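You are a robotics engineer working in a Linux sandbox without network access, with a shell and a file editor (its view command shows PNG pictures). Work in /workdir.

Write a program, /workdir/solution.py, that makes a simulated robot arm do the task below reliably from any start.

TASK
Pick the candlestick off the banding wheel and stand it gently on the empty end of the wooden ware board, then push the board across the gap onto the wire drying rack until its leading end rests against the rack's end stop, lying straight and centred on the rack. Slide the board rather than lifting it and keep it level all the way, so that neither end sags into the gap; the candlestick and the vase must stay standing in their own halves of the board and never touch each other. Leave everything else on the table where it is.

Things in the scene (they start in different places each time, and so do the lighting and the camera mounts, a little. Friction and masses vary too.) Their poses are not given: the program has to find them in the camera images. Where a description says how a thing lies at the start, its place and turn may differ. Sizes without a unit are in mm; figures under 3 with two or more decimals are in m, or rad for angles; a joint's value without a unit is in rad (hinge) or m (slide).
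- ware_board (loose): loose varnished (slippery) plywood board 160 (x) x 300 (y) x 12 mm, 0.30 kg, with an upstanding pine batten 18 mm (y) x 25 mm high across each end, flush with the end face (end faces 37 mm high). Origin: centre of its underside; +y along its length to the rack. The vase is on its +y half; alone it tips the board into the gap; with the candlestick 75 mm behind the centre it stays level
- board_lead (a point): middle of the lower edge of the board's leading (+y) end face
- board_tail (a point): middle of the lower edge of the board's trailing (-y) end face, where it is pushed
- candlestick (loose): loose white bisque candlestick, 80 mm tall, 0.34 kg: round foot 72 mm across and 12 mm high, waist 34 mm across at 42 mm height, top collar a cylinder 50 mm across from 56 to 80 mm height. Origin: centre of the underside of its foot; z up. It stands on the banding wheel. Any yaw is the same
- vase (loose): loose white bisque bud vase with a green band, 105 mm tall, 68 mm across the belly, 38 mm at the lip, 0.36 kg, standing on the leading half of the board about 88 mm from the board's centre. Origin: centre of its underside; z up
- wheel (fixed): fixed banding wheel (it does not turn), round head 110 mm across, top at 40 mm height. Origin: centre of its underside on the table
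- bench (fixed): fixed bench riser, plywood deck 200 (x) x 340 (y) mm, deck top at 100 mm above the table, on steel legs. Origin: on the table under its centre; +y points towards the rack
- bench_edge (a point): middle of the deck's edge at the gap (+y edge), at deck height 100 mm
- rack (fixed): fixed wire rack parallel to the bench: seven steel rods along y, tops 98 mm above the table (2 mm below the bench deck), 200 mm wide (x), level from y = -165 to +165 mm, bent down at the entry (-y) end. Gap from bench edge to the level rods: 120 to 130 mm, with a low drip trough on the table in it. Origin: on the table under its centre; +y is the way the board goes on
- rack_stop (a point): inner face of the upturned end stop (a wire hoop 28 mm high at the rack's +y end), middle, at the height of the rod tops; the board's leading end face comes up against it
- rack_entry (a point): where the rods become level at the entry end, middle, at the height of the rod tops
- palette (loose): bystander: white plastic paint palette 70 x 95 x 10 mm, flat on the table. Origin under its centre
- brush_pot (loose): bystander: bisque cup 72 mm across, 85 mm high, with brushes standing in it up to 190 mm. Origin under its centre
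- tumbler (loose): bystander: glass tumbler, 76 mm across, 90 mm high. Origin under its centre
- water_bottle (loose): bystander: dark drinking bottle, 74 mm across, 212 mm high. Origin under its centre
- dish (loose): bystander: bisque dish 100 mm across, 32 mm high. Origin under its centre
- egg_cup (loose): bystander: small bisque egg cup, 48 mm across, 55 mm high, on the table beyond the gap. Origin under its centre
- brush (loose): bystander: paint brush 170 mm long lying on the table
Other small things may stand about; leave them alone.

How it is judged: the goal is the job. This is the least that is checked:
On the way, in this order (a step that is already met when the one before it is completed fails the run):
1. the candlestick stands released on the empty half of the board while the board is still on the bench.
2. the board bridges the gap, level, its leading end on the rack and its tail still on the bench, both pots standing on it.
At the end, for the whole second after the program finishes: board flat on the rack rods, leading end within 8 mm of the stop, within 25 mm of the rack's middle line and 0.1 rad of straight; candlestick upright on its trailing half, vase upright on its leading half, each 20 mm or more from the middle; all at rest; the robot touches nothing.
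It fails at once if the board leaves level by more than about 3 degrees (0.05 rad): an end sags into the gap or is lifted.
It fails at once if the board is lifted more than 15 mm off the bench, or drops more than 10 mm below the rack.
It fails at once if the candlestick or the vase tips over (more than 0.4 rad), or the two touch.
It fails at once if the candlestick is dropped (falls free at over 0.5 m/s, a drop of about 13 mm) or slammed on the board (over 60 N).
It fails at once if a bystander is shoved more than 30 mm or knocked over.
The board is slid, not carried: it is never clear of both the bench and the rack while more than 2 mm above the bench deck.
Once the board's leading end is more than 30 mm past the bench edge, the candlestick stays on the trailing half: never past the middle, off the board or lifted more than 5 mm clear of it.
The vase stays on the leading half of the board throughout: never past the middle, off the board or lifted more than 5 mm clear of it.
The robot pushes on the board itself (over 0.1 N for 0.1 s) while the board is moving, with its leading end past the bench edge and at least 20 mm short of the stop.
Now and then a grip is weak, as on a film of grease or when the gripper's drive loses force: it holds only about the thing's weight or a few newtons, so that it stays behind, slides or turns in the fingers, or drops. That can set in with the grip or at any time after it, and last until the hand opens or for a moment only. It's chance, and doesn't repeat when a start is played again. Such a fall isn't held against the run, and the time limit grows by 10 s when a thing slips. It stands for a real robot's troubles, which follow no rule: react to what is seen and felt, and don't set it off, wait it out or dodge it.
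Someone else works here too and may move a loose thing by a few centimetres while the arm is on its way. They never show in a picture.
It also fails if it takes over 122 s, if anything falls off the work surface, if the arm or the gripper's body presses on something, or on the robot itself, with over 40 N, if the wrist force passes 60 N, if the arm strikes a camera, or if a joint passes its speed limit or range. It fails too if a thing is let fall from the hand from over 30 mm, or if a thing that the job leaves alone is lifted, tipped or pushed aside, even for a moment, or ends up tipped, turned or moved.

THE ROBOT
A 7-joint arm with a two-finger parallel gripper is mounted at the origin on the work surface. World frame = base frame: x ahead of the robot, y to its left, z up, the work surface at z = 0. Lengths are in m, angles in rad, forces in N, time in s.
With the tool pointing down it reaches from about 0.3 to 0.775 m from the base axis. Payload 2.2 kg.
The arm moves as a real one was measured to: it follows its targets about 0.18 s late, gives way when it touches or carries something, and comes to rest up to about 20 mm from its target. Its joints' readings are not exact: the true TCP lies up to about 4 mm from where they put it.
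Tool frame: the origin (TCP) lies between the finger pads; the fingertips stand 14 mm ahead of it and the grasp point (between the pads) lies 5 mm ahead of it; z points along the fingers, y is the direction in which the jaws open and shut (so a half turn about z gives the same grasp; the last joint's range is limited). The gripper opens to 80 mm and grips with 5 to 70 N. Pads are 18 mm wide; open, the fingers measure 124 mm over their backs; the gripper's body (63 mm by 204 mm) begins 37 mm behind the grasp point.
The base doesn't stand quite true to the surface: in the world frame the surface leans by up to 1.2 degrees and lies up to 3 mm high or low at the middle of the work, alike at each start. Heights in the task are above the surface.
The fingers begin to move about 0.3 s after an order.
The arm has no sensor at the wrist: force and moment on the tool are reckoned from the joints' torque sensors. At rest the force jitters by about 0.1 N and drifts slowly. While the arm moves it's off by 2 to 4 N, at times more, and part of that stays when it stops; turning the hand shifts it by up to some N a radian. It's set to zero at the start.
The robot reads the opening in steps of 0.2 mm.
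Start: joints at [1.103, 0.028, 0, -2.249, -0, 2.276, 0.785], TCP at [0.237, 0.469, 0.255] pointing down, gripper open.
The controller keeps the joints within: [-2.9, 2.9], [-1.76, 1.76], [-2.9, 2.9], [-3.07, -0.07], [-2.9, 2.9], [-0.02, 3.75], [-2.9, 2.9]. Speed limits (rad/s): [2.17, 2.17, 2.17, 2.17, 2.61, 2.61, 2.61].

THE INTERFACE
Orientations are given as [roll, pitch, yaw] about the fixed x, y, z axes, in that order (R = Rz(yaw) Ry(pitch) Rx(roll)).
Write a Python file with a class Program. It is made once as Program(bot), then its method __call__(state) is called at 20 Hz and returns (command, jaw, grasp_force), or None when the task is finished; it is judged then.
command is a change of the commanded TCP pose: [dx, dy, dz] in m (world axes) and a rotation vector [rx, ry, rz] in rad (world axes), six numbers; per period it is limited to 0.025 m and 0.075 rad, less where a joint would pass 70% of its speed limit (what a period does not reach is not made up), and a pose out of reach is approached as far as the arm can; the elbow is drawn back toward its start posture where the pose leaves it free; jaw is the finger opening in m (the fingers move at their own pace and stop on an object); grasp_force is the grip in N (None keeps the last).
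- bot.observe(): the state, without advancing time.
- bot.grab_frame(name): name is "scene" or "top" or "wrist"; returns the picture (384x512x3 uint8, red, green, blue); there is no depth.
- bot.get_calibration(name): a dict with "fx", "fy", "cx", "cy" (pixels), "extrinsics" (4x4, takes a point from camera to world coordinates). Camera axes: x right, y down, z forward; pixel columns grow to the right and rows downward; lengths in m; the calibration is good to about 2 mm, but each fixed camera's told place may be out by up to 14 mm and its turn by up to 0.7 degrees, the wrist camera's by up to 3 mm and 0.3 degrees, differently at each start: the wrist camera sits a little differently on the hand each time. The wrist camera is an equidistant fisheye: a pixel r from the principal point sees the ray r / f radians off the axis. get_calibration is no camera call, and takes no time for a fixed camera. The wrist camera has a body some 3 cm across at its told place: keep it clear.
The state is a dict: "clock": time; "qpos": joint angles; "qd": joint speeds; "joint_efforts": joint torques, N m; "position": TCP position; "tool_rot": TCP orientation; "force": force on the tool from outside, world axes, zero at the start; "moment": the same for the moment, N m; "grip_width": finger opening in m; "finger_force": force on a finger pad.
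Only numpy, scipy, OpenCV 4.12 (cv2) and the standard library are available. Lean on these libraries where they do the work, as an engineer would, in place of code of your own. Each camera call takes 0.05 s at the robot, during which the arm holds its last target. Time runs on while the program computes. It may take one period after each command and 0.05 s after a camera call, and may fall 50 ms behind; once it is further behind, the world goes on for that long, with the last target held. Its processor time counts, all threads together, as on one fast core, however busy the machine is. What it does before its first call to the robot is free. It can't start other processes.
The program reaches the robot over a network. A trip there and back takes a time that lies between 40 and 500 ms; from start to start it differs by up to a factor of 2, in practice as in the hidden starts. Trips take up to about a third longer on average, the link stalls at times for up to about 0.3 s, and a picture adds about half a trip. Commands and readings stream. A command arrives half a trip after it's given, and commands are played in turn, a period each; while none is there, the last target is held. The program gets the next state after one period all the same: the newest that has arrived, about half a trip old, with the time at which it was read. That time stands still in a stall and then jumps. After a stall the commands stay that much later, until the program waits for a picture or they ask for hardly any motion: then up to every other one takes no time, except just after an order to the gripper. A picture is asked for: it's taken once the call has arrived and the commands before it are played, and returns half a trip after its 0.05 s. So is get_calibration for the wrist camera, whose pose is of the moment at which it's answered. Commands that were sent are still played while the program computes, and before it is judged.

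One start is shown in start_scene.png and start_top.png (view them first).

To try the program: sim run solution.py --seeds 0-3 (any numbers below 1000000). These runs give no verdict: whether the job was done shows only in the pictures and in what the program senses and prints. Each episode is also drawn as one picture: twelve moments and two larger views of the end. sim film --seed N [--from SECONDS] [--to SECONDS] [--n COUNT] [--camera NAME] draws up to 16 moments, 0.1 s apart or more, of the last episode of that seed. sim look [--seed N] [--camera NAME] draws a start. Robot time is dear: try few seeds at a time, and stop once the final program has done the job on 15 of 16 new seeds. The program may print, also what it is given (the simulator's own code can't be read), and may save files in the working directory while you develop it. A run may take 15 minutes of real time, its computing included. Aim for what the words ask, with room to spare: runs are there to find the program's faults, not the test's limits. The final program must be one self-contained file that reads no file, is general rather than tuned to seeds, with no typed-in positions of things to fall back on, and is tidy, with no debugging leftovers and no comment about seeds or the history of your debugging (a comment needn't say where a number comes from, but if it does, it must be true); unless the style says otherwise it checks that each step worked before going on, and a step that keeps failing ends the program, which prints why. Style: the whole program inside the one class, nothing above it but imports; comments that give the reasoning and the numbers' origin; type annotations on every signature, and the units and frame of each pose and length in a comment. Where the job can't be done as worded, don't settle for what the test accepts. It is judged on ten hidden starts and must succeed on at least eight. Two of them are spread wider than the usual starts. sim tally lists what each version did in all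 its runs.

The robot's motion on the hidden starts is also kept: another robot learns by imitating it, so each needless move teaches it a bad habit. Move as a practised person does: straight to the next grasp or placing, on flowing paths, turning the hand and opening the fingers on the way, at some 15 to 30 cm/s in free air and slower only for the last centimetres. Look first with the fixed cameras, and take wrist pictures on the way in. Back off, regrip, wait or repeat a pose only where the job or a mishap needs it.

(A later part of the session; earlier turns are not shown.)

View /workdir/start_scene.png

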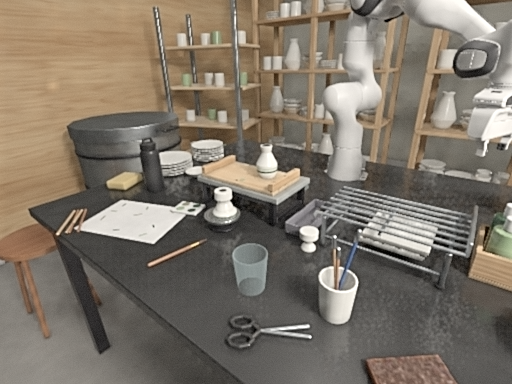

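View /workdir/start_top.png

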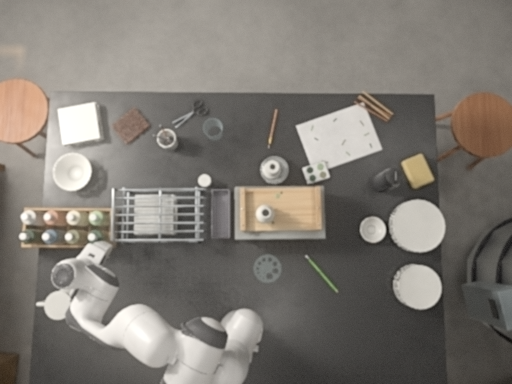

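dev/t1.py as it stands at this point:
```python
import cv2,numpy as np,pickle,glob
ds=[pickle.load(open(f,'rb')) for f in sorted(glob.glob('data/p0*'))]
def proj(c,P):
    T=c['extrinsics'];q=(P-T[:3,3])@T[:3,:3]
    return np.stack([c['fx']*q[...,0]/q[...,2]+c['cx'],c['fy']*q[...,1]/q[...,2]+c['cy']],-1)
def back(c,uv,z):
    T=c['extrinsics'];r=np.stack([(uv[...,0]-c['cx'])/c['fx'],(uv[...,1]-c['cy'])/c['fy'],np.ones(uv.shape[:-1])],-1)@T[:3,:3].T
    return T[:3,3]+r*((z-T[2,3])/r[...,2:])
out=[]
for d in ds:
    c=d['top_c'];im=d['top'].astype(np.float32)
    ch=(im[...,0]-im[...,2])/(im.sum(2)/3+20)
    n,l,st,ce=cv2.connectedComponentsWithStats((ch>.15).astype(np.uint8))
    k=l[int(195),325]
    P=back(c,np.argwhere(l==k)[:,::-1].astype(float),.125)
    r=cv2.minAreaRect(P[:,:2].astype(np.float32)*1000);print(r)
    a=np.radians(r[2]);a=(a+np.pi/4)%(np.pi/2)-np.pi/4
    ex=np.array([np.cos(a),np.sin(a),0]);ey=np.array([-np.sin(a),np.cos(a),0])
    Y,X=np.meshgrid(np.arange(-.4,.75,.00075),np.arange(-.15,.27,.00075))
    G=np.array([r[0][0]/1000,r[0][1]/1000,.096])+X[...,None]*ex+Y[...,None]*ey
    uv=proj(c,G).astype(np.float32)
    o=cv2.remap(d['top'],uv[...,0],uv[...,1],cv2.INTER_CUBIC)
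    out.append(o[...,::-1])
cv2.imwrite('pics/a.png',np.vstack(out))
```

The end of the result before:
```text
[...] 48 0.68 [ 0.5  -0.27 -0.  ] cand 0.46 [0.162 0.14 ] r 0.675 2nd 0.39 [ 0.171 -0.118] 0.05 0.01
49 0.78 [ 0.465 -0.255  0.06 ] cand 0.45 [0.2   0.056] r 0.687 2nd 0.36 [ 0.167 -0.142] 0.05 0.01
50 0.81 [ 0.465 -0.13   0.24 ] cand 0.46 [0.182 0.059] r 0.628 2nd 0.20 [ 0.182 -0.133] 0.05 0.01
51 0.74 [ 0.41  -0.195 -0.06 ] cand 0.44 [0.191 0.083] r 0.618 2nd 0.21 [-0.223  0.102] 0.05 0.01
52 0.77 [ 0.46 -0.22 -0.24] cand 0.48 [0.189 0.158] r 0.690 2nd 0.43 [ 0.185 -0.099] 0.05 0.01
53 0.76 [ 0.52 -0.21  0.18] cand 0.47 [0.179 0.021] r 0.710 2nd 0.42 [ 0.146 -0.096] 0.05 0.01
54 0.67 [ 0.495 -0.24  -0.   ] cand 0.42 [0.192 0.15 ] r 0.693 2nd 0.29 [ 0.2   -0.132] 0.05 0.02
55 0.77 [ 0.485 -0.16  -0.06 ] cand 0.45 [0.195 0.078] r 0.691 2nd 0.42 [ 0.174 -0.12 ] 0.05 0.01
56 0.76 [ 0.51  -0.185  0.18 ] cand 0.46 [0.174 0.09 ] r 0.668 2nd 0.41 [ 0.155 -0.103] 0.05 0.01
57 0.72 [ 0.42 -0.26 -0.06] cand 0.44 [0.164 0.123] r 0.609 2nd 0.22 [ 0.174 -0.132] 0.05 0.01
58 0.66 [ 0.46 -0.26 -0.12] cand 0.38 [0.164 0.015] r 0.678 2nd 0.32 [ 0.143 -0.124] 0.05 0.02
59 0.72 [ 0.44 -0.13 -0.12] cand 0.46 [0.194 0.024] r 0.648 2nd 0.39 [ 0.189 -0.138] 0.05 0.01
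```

```bash
cd /workdir; cat > dev/probe1.py <<'E'
import numpy as np, pickle, time, os
exec(open('/workdir/dev/vis.py').read())
class Program(Vis):
    def __init__(s,bot):
        s.bot=bot; s.log=[]; s.pics=[]; s.st=bot.observe(); s.gen=s.run(); s.jaw=.08
    def __call__(s,st):
        s.st=st
        r=next(s.gen,None)
        if r is None: pickle.dump((s.log,s.pics),open(f'/workdir/data/p1.pkl','wb'))
        return r
    def R(s,p): return Rotation.from_euler('xyz',[np.pi,-p[4],p[3]])
    def go(s,to,T,hold=0):
        a=s.p.copy();to=np.array(to);n=int(T*20)
        for i in range(1,n+1+int(hold*20)):
            u=min(i/n,1);p=a+(to-a)*u**3*(10-15*u+6*u*u)
            c=np.r_[p[:3]-s.p[:3],(s.R(p)*s.R(s.p).inv()).as_rotvec()];s.p=p
            s.log.append((p.copy(),s.st))
            yield c,s.jaw,20
    def pic(s,n,tag):
        t=s.st['clock'];im=s.bot.grab_frame(n);st=s.bot.observe();c=s.bot.get_calibration(n)
        s.pics.append((tag,n,im,c,st));print(tag,t,st['clock']);return im,c
    def run(s):
        s.p=np.array([.237,.469,.255,1.103,0])
        im,c=s.pic('top','T1');s.pic('wrist','W0');view=s._view(im,c,False);_,b=s._search_board(view)
        y,x=np.meshgrid(np.arange(-.05,.25,.0015),np.arange(.1,.3,.0015));P=s._place(b,x,y,.12);g=s._sample(view,'grey',P)
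        ky,kx=np.meshgrid(np.arange(-15,16)*.0015,np.arange(-15,16)*.0015);r=np.hypot(kx,ky)
        S=cv2.erode(g,((r>.014)&(r<.021)).astype(np.uint8))-cv2.dilate(g,(r<.005).astype(np.uint8))
        c=P[np.unravel_index(S.argmax(),S.shape)];print(b,c)
        yield from s.go([c[0],c[1]+.05,.29,b[2],0],3,1)
        s.pic('wrist','Wa')
        yield from s.go([c[0],c[1],.18,b[2],0],1.2,1.5)
        s.pic('wrist','W1')
        yield from s.go([c[0],c[1],.16,b[2],0],1.,1.)
        s.pic('wrist','W2')
        s.jaw=.05
        yield from s.go([c[0],c[1],.26,b[2],0],1.,0)
        yield from s.go([*s._place(b,.07,-.08,.24),b[2]+np.pi/2,0],2,1)
        s.pic('wrist','W3')
        yield from s.go([*s._place(b,0,-.08,.19),b[2]+np.pi/2,0],1.2,1)
        s.pic('wrist','W3b');s.pic('top','T2');s.jaw=.08
        yield from s.go([*s._place(b,0,-.16,.20),b[2]+np.pi/2,0.12],1.2,1)
        s.pic('wrist','W4');s.pic('scene','S')
        yield from s.go([*s._place(b,0,-.16,.27),b[2]+np.pi/2,0.12],1.,0)
        yield from s.go([*s._place(b,0,.32,.27),b[2]+np.pi/2,0.12],6,1)
        s.pic('wrist','W5');s.pic('top','T3')
E
sim run dev/probe1.py --seeds 1
cat > dev/a1.py <<'E'
import pickle,numpy as np,cv2
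log,pics=pickle.load(open('data/p1.pkl','rb'))
ims=[p[2][...,::-1].copy() for p in pics]
for im,p in zip(ims,pics): cv2.putText(im,p[0],(5,20),0,.7,(0,0,255),2)
while len(ims)%3: ims.append(ims[0]*0)
cv2.imwrite('pics/a.png',np.vstack([np.hstack(ims[i:i+3]) for i in range(0,len(ims),3)]))
np.set_printoptions(precision=1,suppress=True,linewidth=200)
for i,(p,s) in enumerate(log):
    if i%4==0:
        r=s['tool_rot'];print(i,'%.2f'%s['clock'],p[:3]*1e3,(s['position']-p[:3])*1e3,np.array([r[0]%(2*np.pi)-np.pi,r[1]+p[4],r[2]-p[3]])*1e3,s['force'],'%.1f'%(s['grip_width']*1e3))
E
python3 dev/a1.py; python3 -c "import matplotlib"
```

View /workdir/pics/a.png

```text
seed 1: ran (34.03 s, 0.06 s of it while the program computed)
  peaks (forces smoothed over 0.04 s; joint_speed as a share of its limit): {'wrist_N': 1.17, 'joint_speed': 0.63}
  printed:
    T1 0.0 0.2917
    W0 0.0 0.7083
    [ 0.51  -0.155  0.18 ] [ 0.69258515 -0.07197041  0.12      ]
    Wa 5.0333 5.525
    W1 8.425 8.975
    W2 11.2667 11.725
    W3 16.0083 16.4833
    W3b 18.975 19.4667
    T2 18.975 20.15
    W4 22.3667 22.8167
    S 22.3667 23.4917
    W5 31.475 31.9583
    T3 31.475 32.6
seed 1 drawn, picture: /workdir/pics/film_3_1.png
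1 run
0 0.00 [237. 469. 255.] [-0.5 -0.9 -2.9] [0. 5. 0.] [0. 0. 0.] 80.6
4 1.18 [239.3 466.5 255.2] [-2.8  1.6 -3.1] [0.  5.  4.7] [-0.1  0.2  0.1] 80.6
8 1.45 [249.1 455.9 255.9] [-12.6  12.2  -3.8] [ 0.   5.  24.6] [-0.1  0.1  0.1] 80.6
12 1.60 [269.6 433.9 257.5] [-33.1  34.2  -5.4] [ 0.  5. 66.] [-0.1  0.1  0.1] 80.6
16 1.82 [301.6 399.4 260. ] [-61.3  66.2  -8.4] [ -0.2   6.2 122.3] [-2.5  1.   0.2] 79.9
20 2.04 [344.1 353.5 263.2] [-86.9  99.2 -14.5] [ -0.9  13.2 168.2] [-1.7  2.7  0.9] 79.9
24 2.23 [394.9 298.8 267.1] [-110.6  129.   -18.3] [ -0.6  16.6 211.5] [-0.7  1.8 -0.8] 79.9
28 2.43 [450.6 238.8 271.4] [-127.2  149.   -18.8] [  2.2  13.8 247. ] [-2.1  3.3 -0.2] 79.9
32 2.64 [507.2 177.8 275.8] [-133.5  155.8  -18.5] [  2.3   6.5 263.3] [-2.   2.2 -0.1] 79.9
36 2.83 [560.9 119.9 279.9] [-142.   156.5  -20.4] [  4.    1.4 273.9] [-2.   1.9 -1.1] 79.9
40 3.05 [607.9  69.3 283.5] [-132.9  133.4  -14.2] [ -1.9 -17.5 245.2] [-1.8  1.2  0.5] 79.9
44 3.24 [645.4  28.9 286.4] [-122.8  116.2  -10.3] [ -9.7 -20.8 219. ] [-3.   1.1 -1.2] 79.9
48 3.38 [671.7   0.6 288.4] [-116.7  108.9   -9.7] [ -9.7 -20.3 202.7] [-4.4  1.7  0.2] 79.9
52 3.64 [686.6 -15.5 289.5] [-73.   62.1  -7.8] [-12.  -15.9 111.3] [-3.2  0.5 -1.3] 79.9
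56 3.83 [692.1 -21.4 290. ] [-46.3  33.6  -6.9] [-16.7 -11.6  56.8] [-5.2  2.5 -2.5] 79.9
60 4.05 [692.6 -22.  290. ] [-22.1  10.1  -6.5] [-20.6  -7.8  17.1] [-5.8  1.7 -0.3] 79.9
64 4.25 [692.6 -22.  290. ] [-9.7  0.3 -6.8] [-20.4  -6.4   5.1] [-5.6  1.3 -1.1] 79.9
68 4.44 [692.6 -22.  290. ] [-5.  -0.8 -7. ] [-13.5  -8.1   4.1] [-6.7  1.  -1.6] 79.9
72 4.64 [692.6 -22.  290. ] [-3.8  1.  -6.9] [ -3.8 -11.3   6.3] [-6.6 -0.1 -1.4] 79.9
76 4.85 [692.6 -22.  290. ] [-3.2  1.8 -7.3] [  3.7 -12.9   7.9] [-6.3 -0.1 -0.9] 79.9
80 5.03 [692.6 -22.  289.9] [-2.9  1.7 -7.7] [  5.1 -12.5  12.1] [-6.2 -0.2 -0.5] 79.9
84 5.96 [692.6 -25.2 282.9] [-2.1  4.9 -1.3] [  6.4 -11.7  15.8] [-6.4  0.3  0.4] 79.9
88 6.15 [692.6 -35.7 259.7] [-2.1 15.5 21.8] [  6.3 -11.6  15.8] [-6.5  0.2  0.4] 79.9
92 6.34 [692.6 -50.9 226.4] [-2.2 30.  54.5] [  5.9 -10.3  16.2] [-6.8  0.9  0.6] 79.9
96 6.55 [692.6 -64.4 196.7] [-2.7 37.1 75.3] [ 8.  -0.   9.9] [-4.1  2.3  1.7] 79.9
100 6.76 [692.6 -71.2 181.8] [-1.2 29.6 60.8] [ 5.3  3.3 -9.3] [-4.3  0.1  1.7] 79.9
104 6.96 [692.6 -72.  180. ] [-0.9 15.9 27.9] [  2.7   7.  -21.5] [-2.4  1.6  1.6] 79.9
108 7.15 [692.6 -72.  180. ] [-1.2  5.2  3.4] [  2.2   9.  -23.6] [-4.  -0.2  0.7] 79.9
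112 7.35 [692.6 -72.  180. ] [-1.1  1.1 -5.9] [  2.4  10.  -23.6] [-5.  -0.4  1.2] 79.9
116 7.56 [692.6 -72.  180. ] [-0.8  2.1 -6.2] [  2.7   9.1 -18.8] [-5.5 -0.5  1.6] 79.9
120 7.77 [692.6 -72.  180. ] [-0.7  2.4 -6.4] [  3.    9.  -15.3] [-5.  -0.6  1.7] 79.9
124 7.96 [692.6 -72.  180. ] [-0.7  2.1 -6.7] [  3.5   9.  -13. ] [-4.8 -0.8  1.7] 79.9
128 8.14 [692.6 -72.  180. ] [-0.7  2.  -6.9] [  3.9   8.9 -10.8] [-4.6 -0.5  2.1] 79.9
132 8.32 [692.6 -72.  180. ] [-0.7  1.9 -7.1] [ 4.3  8.8 -8.6] [-4.7 -0.6  2.1] 79.9
136 9.37 [692.6 -72.  179.5] [-0.7  1.9 -7. ] [ 5.8  8.5 -2.7] [-5.  -0.4  2.4] 79.9
140 9.53 [692.6 -72.  175.3] [-0.7  1.9 -2.8] [ 5.8  8.5 -2.6] [-5.1 -0.5  2.3] 79.9
144 9.74 [692.6 -72.  168.1] [-0.7  1.9  4.3] [ 5.7  8.5 -1.9] [-5.1 -0.4  2.6] 79.9
148 9.96 [692.6 -72.  162.1] [-0.6  1.8 10.3] [ 5.9  7.8 -0.4] [-5.4 -0.6  2.3] 79.9
152 10.16 [692.6 -72.  160. ] [-0.9  1.7  9.4] [6.1 6.6 0.6] [-4.6 -1.   3.1] 79.9
156 10.35 [692.6 -72.  160. ] [-1.2  1.7  2.6] [6.1 7.  1.6] [-4.2 -1.1  2.5] 79.9
160 10.56 [692.6 -72.  160. ] [-1.1  1.7 -2.6] [6.1 7.8 2.6] [-3.7  0.   2.6] 79.9
164 10.74 [692.6 -72.  160. ] [-1.1  1.7 -3.4] [6.3 7.7 3.6] [-3.3 -0.2  2.6] 79.9
168 10.97 [692.6 -72.  160. ] [-1.1  1.6 -3.4] [6.4 7.5 4.6] [-3.3 -0.   2.4] 79.9
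172 11.17 [692.6 -72.  160. ] [-1.1  1.6 -3.4] [6.6 7.5 5.6] [-3.1 -0.1  2.4] 79.9
176 12.11 [692.6 -72.  162.7] [-1.1  1.5 -6.2] [7.1 7.4 7.8] [-3.1 -0.4  2.2] 79.9
180 12.32 [692.6 -72.  183.5] [ -1.1   1.5 -27. ] [7.1 7.4 7.8] [-3.  -0.4  2.2] 79.9
184 12.52 [692.6 -72.  219.3] [ -1.1   1.5 -62.8] [7.1 7.4 8.2] [-3.2 -0.3  2.4] 79.9
188 12.70 [692.6 -72.  249.6] [ -0.1   1.5 -89.4] [5.3 2.3 9. ] [-4.3  0.4  0.5] 69.2
192 12.87 [692.6 -72.  259.9] [  1.6   1.5 -85.1] [ 2.4 -8.4 10.1] [-4.   0.7 -1.7] 53.1
196 13.10 [692.2 -72.5 259.9] [  2.    2.4 -42. ] [  3.7 -11.    6. ] [-4.2  0.2 -0.9] 49.9
200 13.27 [688.6 -78.  259.2] [  4.7   8.  -14.5] [  4.3 -14.1 -51. ] [-3.9  0.6  0.4] 49.9
204 13.52 [679.5 -91.6 257.4] [13.  21.4 -3.7] [   3.9  -14.6 -193.2] [-3.2  0.6  0. ] 49.9
208 13.71 [ 665.2 -113.   254.5] [27.  41.5 -0.9] [   0.4  -13.  -415. ] [-3.2  1.5  0.3] 49.9
212 13.90 [ 647.5 -139.6  250.9] [43.4 61.3  1.7] [  -2.2  -10.2 -629.4] [-3.5  3.1 -0.6] 49.9
216 14.11 [ 629.1 -167.2  247.2] [53.3 70.5  0.2] [   4.1    2.1 -752.1] [-1.5  1.5  0.2] 49.9
220 14.32 [ 612.8 -191.7  244. ] [54.3 67.7  0.1] [  10.9    2.9 -759.8] [-1.6  1.5 -0.5] 49.9
224 14.52 [ 601.  -209.4  241.6] [47.7 56.5 -0.4] [  13.    -2.9 -665.3] [-0.2  2.3 -0.6] 49.9
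228 14.72 [ 594.8 -218.8  240.3] [35.  38.6 -2.5] [  12.8   -8.9 -485.9] [2.9 2.5 0.8] 49.9
232 14.91 [ 593.2 -221.2  240. ] [21.  19.9 -5.1] [  11.1  -13.3 -286.6] [1.  4.8 0.1] 49.9
236 15.11 [ 593.2 -221.2  240. ] [10.   5.9 -7.2] [   9.3  -15.7 -126.4] [2.2 1.4 1.2] 49.9
240 15.32 [ 593.2 -221.2  240. ] [ 4.8  0.6 -8.1] [  8.4 -16.4 -45.1] [ 2.9  3.5 -1. ] 49.9
244 15.49 [ 593.2 -221.2  240. ] [ 4.2  0.8 -8.1] [  8.2 -16.4 -28.5] [ 3.6  3.3 -0.6] 49.9
248 15.68 [ 593.2 -221.2  240. ] [ 4.   0.9 -8.1] [  8.  -16.3 -24.4] [ 3.3  3.2 -0.9] 49.9
252 15.90 [ 593.2 -221.2  240. ] [ 4.   0.9 -8.1] [  8.  -16.3 -23. ] [ 3.   3.2 -1. ] 49.9
256 16.85 [ 592.1 -221.4  239.2] [ 5.   0.8 -7.4] [  9.2 -14.  -20.9] [ 2.5  3.2 -0.6] 49.9
260 17.02 [ 582.7 -223.1  232.4] [14.4  2.5 -0.5] [  9.2 -14.  -20.9] [ 2.5  3.1 -0.6] 49.9
264 17.26 [ 564.1 -226.5  218.9] [32.7  5.7 12.7] [  9.4 -13.2 -20.6] [ 2.5  3.3 -0.2] 49.9
268 17.44 [ 543.3 -230.3  203.8] [50.1  8.4 24.7] [ 10.  -11.4 -19.8] [ 2.8  3.2 -0.1] 49.9
272 17.67 [ 528.8 -232.9  193.2] [55.   8.5 26.8] [ 11.4  -8.  -18.3] [3.2 4.  0.5] 49.9
276 17.87 [ 524.4 -233.7  190. ] [41.3  5.5 14.9] [ 14.8  -3.5 -16.1] [4.1 5.4 1.7] 49.9
280 18.06 [ 524.3 -233.7  190. ] [21.9  2.   0.4] [ 17.8  -1.7 -14.8] [2.8 4.2 0.2] 49.9
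284 18.27 [ 524.3 -233.7  190. ] [ 7.3 -0.1 -8.5] [ 19.7  -0.9 -14.4] [3.5 2.6 1.1] 49.9
288 18.48 [ 524.3 -233.7  190. ] [ 3.8  0.5 -9.2] [ 19.6  -0.3 -14.1] [3.  2.  1.2] 49.9
292 18.60 [ 524.3 -233.7  190. ] [ 3.6  0.6 -8.5] [ 19.    0.1 -14.1] [3.  2.2 0.8] 49.9
296 18.85 [ 524.3 -233.7  190. ] [ 3.6  0.6 -8.3] [ 18.7   0.3 -13.9] [3.1 2.  0.8] 49.9
300 20.21 [ 524.6 -235.   190.2] [ 3.1  1.3 -8.5] [ 19.    2.4 -13.8] [3.2 1.7 0.8] 49.9
304 20.46 [ 526.5 -245.7  191.5] [ 1.1 12.  -9.9] [ 19.   18.7 -13.8] [3.2 1.8 0.8] 49.9
308 20.66 [ 530.4 -266.9  194.2] [ -2.9  33.  -12.6] [ 19.1  51.2 -13.3] [3.4 1.5 0.9] 49.9
312 20.82 [ 534.7 -290.8  197.2] [ -8.2  54.6 -15.6] [ 17.5  84.9 -12.2] [2.7 2.  1.3] 57.7
316 21.07 [ 537.7 -307.3  199.4] [-13.6  58.  -13.8] [  4.7  94.6 -11.5] [2.5 2.9 0.2] 78.8
320 21.27 [ 538.6 -312.4  200. ] [-14.6  39.7  -6.6] [  2.7  71.5 -13.5] [ 2.6  4.9 -0.7] 79.9
324 21.45 [ 538.6 -312.4  200. ] [-11.7  18.7  -4. ] [  3.9  43.2 -15.1] [2.1 4.4 0.5] 79.9
328 21.62 [ 538.6 -312.4  200. ] [-8.3  6.3 -4.7] [  5.8  26.7 -15.9] [2.3 3.8 0.7] 79.9
332 21.87 [ 538.6 -312.4  200. ] [-5.4  2.6 -6. ] [  7.5  21.9 -15.7] [2.  4.5 1.1] 79.9
336 22.03 [ 538.6 -312.4  200. ] [-5.2  2.5 -5.8] [  7.6  21.8 -15.6] [1.8 4.3 0.6] 79.9
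340 22.25 [ 538.6 -312.4  200. ] [-5.1  2.4 -5.6] [  7.6  21.8 -15.6] [1.9 4.4 0.7] 79.9
344 23.56 [ 538.6 -312.4  201.9] [-5.   2.7 -7.5] [  7.4  21.7 -15.1] [2.  4.3 1. ] 79.9
348 23.79 [ 538.6 -312.4  216.5] [ -5.    2.7 -22.1] [  7.4  21.7 -15.1] [2.1 4.3 1. ] 79.9
352 23.98 [ 538.6 -312.4  241.5] [ -4.9   2.7 -47. ] [  7.5  21.5 -15. ] [2.1 4.4 0.7] 79.9
356 24.12 [ 538.6 -312.4  262.8] [ -4.1   2.5 -66.1] [  8.4  20.1 -14.4] [ 1.8  3.7 -0.6] 79.9
360 24.38 [ 538.6 -312.4  269.9] [ -0.6   0.7 -56. ] [ 10.   15.4 -12.2] [ 1.7  4.7 -1.4] 79.9
364 24.59 [ 538.6 -312.3  270. ] [  0.2   0.  -27.2] [ 6.8 14.5 -9.3] [ 3.4  3.8 -1.4] 79.9
368 24.77 [ 538.5 -311.6  270. ] [ -0.1  -0.5 -11.7] [ 3.5 15.7 -7.6] [ 2.8  4.1 -0.5] 79.9
372 24.99 [ 538.1 -309.3  270. ] [ 0.1 -2.5 -8.8] [ 3.3 15.3 -7. ] [ 2.9  3.5 -1. ] 79.9
376 25.16 [ 537.3 -304.8  270. ] [ 0.9 -6.7 -8.8] [ 3.4 14.9 -6.7] [ 3.   3.5 -0.9] 79.9
380 25.36 [ 536.  -297.8  270. ] [  2.7 -12.8  -8.8] [ 3.2 14.5 -5.2] [ 2.9  3.6 -0.6] 79.9
384 25.59 [ 534.2 -288.   270. ] [  5.7 -20.4  -8.8] [ 2.3 13.4 -1.1] [ 2.7  3.2 -0.2] 79.9
388 25.78 [ 531.9 -275.1  270. ] [  9.4 -29.9  -9.1] [ 1.8 11.4  4.5] [3.4 3.  0.3] 79.9
392 25.97 [ 529.  -259.3  270. ] [ 11.3 -39.7  -9.7] [ 3.9  6.6 11.7] [ 4.4  3.  -0.2] 79.9
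396 26.17 [ 525.6 -240.5  270. ] [ 12.  -50.1  -9.2] [ 7.2  1.8 17.9] [ 2.7  2.1 -0.8] 79.9
400 26.38 [ 521.7 -219.1  270. ] [ 12.6 -56.1  -8.4] [14.8 -4.  19.7] [ 3.8  2.1 -1.2] 79.9
404 26.59 [ 517.3 -195.2  270. ] [ 14.3 -61.5  -8. ] [17.1 -5.3 20.5] [ 3.   1.6 -1.4] 79.9
408 26.77 [ 512.6 -169.3  270. ] [ 16.3 -69.9  -8. ] [17.5 -5.7 20.7] [3.2 0.6 0.3] 79.9
412 26.92 [ 507.6 -141.7  270. ] [ 18.6 -80.8  -8.1] [17.7 -6.1 20.7] [ 3.3  1.5 -0.9] 79.9
416 27.18 [ 502.4 -113.   270. ] [ 18.6 -78.4  -7.9] [18.2 -5.8 21.5] [ 3.3  0.7 -0.7] 79.9
420 27.38 [497.  -83.7 270. ] [ 19.4 -83.5  -7.8] [18.2 -6.4 20.7] [ 2.7  2.7 -2. ] 79.9
424 27.57 [491.7 -54.2 270. ] [ 20.6 -87.3  -7.9] [18.6 -6.7 20.8] [ 2.2  2.2 -1. ] 79.9
428 27.79 [486.4 -25.1 270. ] [ 20.1 -82.7  -7.7] [19.  -6.3 21.3] [3.  3.  1.1] 79.9
432 27.95 [481.2   3.1 270. ] [ 20.8 -87.3  -7.5] [19.1 -5.9 21.3] [ 3.   3.5 -1.1] 79.9
436 28.18 [476.4  29.9 270. ] [ 19.4 -80.6  -7.4] [19.3 -5.2 21.3] [ 4.2  2.3 -1.2] 79.9
440 28.35 [471.8  54.8 270. ] [ 19.1 -79.8  -7.4] [19.4 -4.5 21.3] [ 4.8  1.3 -0.4] 79.9
444 28.59 [467.7  77.5 270. ] [ 16.7 -68.5  -7.3] [19.4 -3.2 21.3] [ 3.7  1.8 -0.9] 79.9
448 28.73 [464.   97.7 270. ] [ 16.7 -69.7  -7.2] [19.3 -2.4 21.3] [ 3.3  2.5 -2. ] 79.9
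452 28.99 [460.9 115.  270. ] [ 13.8 -55.2  -7.2] [19.  -0.8 21.3] [ 4.   3.3 -1.1] 79.9
456 29.18 [458.3 129.4 270. ] [ 12.4 -48.4  -7.2] [18.7  0.3 21.2] [ 4.4  4.1 -1.6] 79.9
460 29.37 [456.2 140.7 270. ] [ 11.1 -41.9  -7.2] [18.5  1.3 21.2] [ 2.5  3.1 -0.4] 79.9
464 29.53 [454.7 149.1 270. ] [ 10.  -36.1  -7.2] [18.2  2.1 21.2] [3.4 2.9 0.3] 79.9
468 29.78 [453.6 154.8 270. ] [  7.5 -24.2  -6.9] [17.3  3.3 21.2] [ 2.4  2.  -0.6] 79.9
472 29.98 [453.  158.1 270. ] [  5.6 -16.6  -6.6] [16.4  4.  21.5] [ 2.6  2.1 -0.7] 79.9
476 30.19 [452.8 159.5 270. ] [ 3.6 -8.9 -6.3] [15.4  4.2 21.7] [ 2.3  2.2 -0.4] 79.9
480 30.35 [452.7 159.8 270. ] [ 2.6 -5.1 -6. ] [14.9  3.5 21.3] [ 2.3  3.  -0.7] 79.9
484 30.57 [452.7 159.8 270. ] [ 1.8 -1.9 -5.8] [14.4  2.  20.4] [ 3.3  3.9 -1. ] 79.9
488 30.78 [452.7 159.8 270. ] [ 1.5 -0.7 -5.5] [14.2  0.5 19.6] [ 3.2  4.2 -1. ] 79.9
492 30.98 [452.7 159.8 270. ] [ 1.5 -0.4 -5.4] [14.1 -1.  18.8] [ 3.5  4.  -1. ] 79.9
496 31.18 [452.7 159.8 270. ] [ 1.5 -0.3 -5.2] [14.1 -2.5 18.1] [ 3.3  4.  -1.2] 79.9
500 31.38 [452.7 159.8 270. ] [ 1.5 -0.2 -5.1] [14.  -3.8 17.6] [ 3.2  3.7 -1.2] 79.9
Traceback (most recent call last):
  File "<string>", line 1, in <module>
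    import matplotlib
ModuleNotFoundError: No module named 'matplotlib'
```

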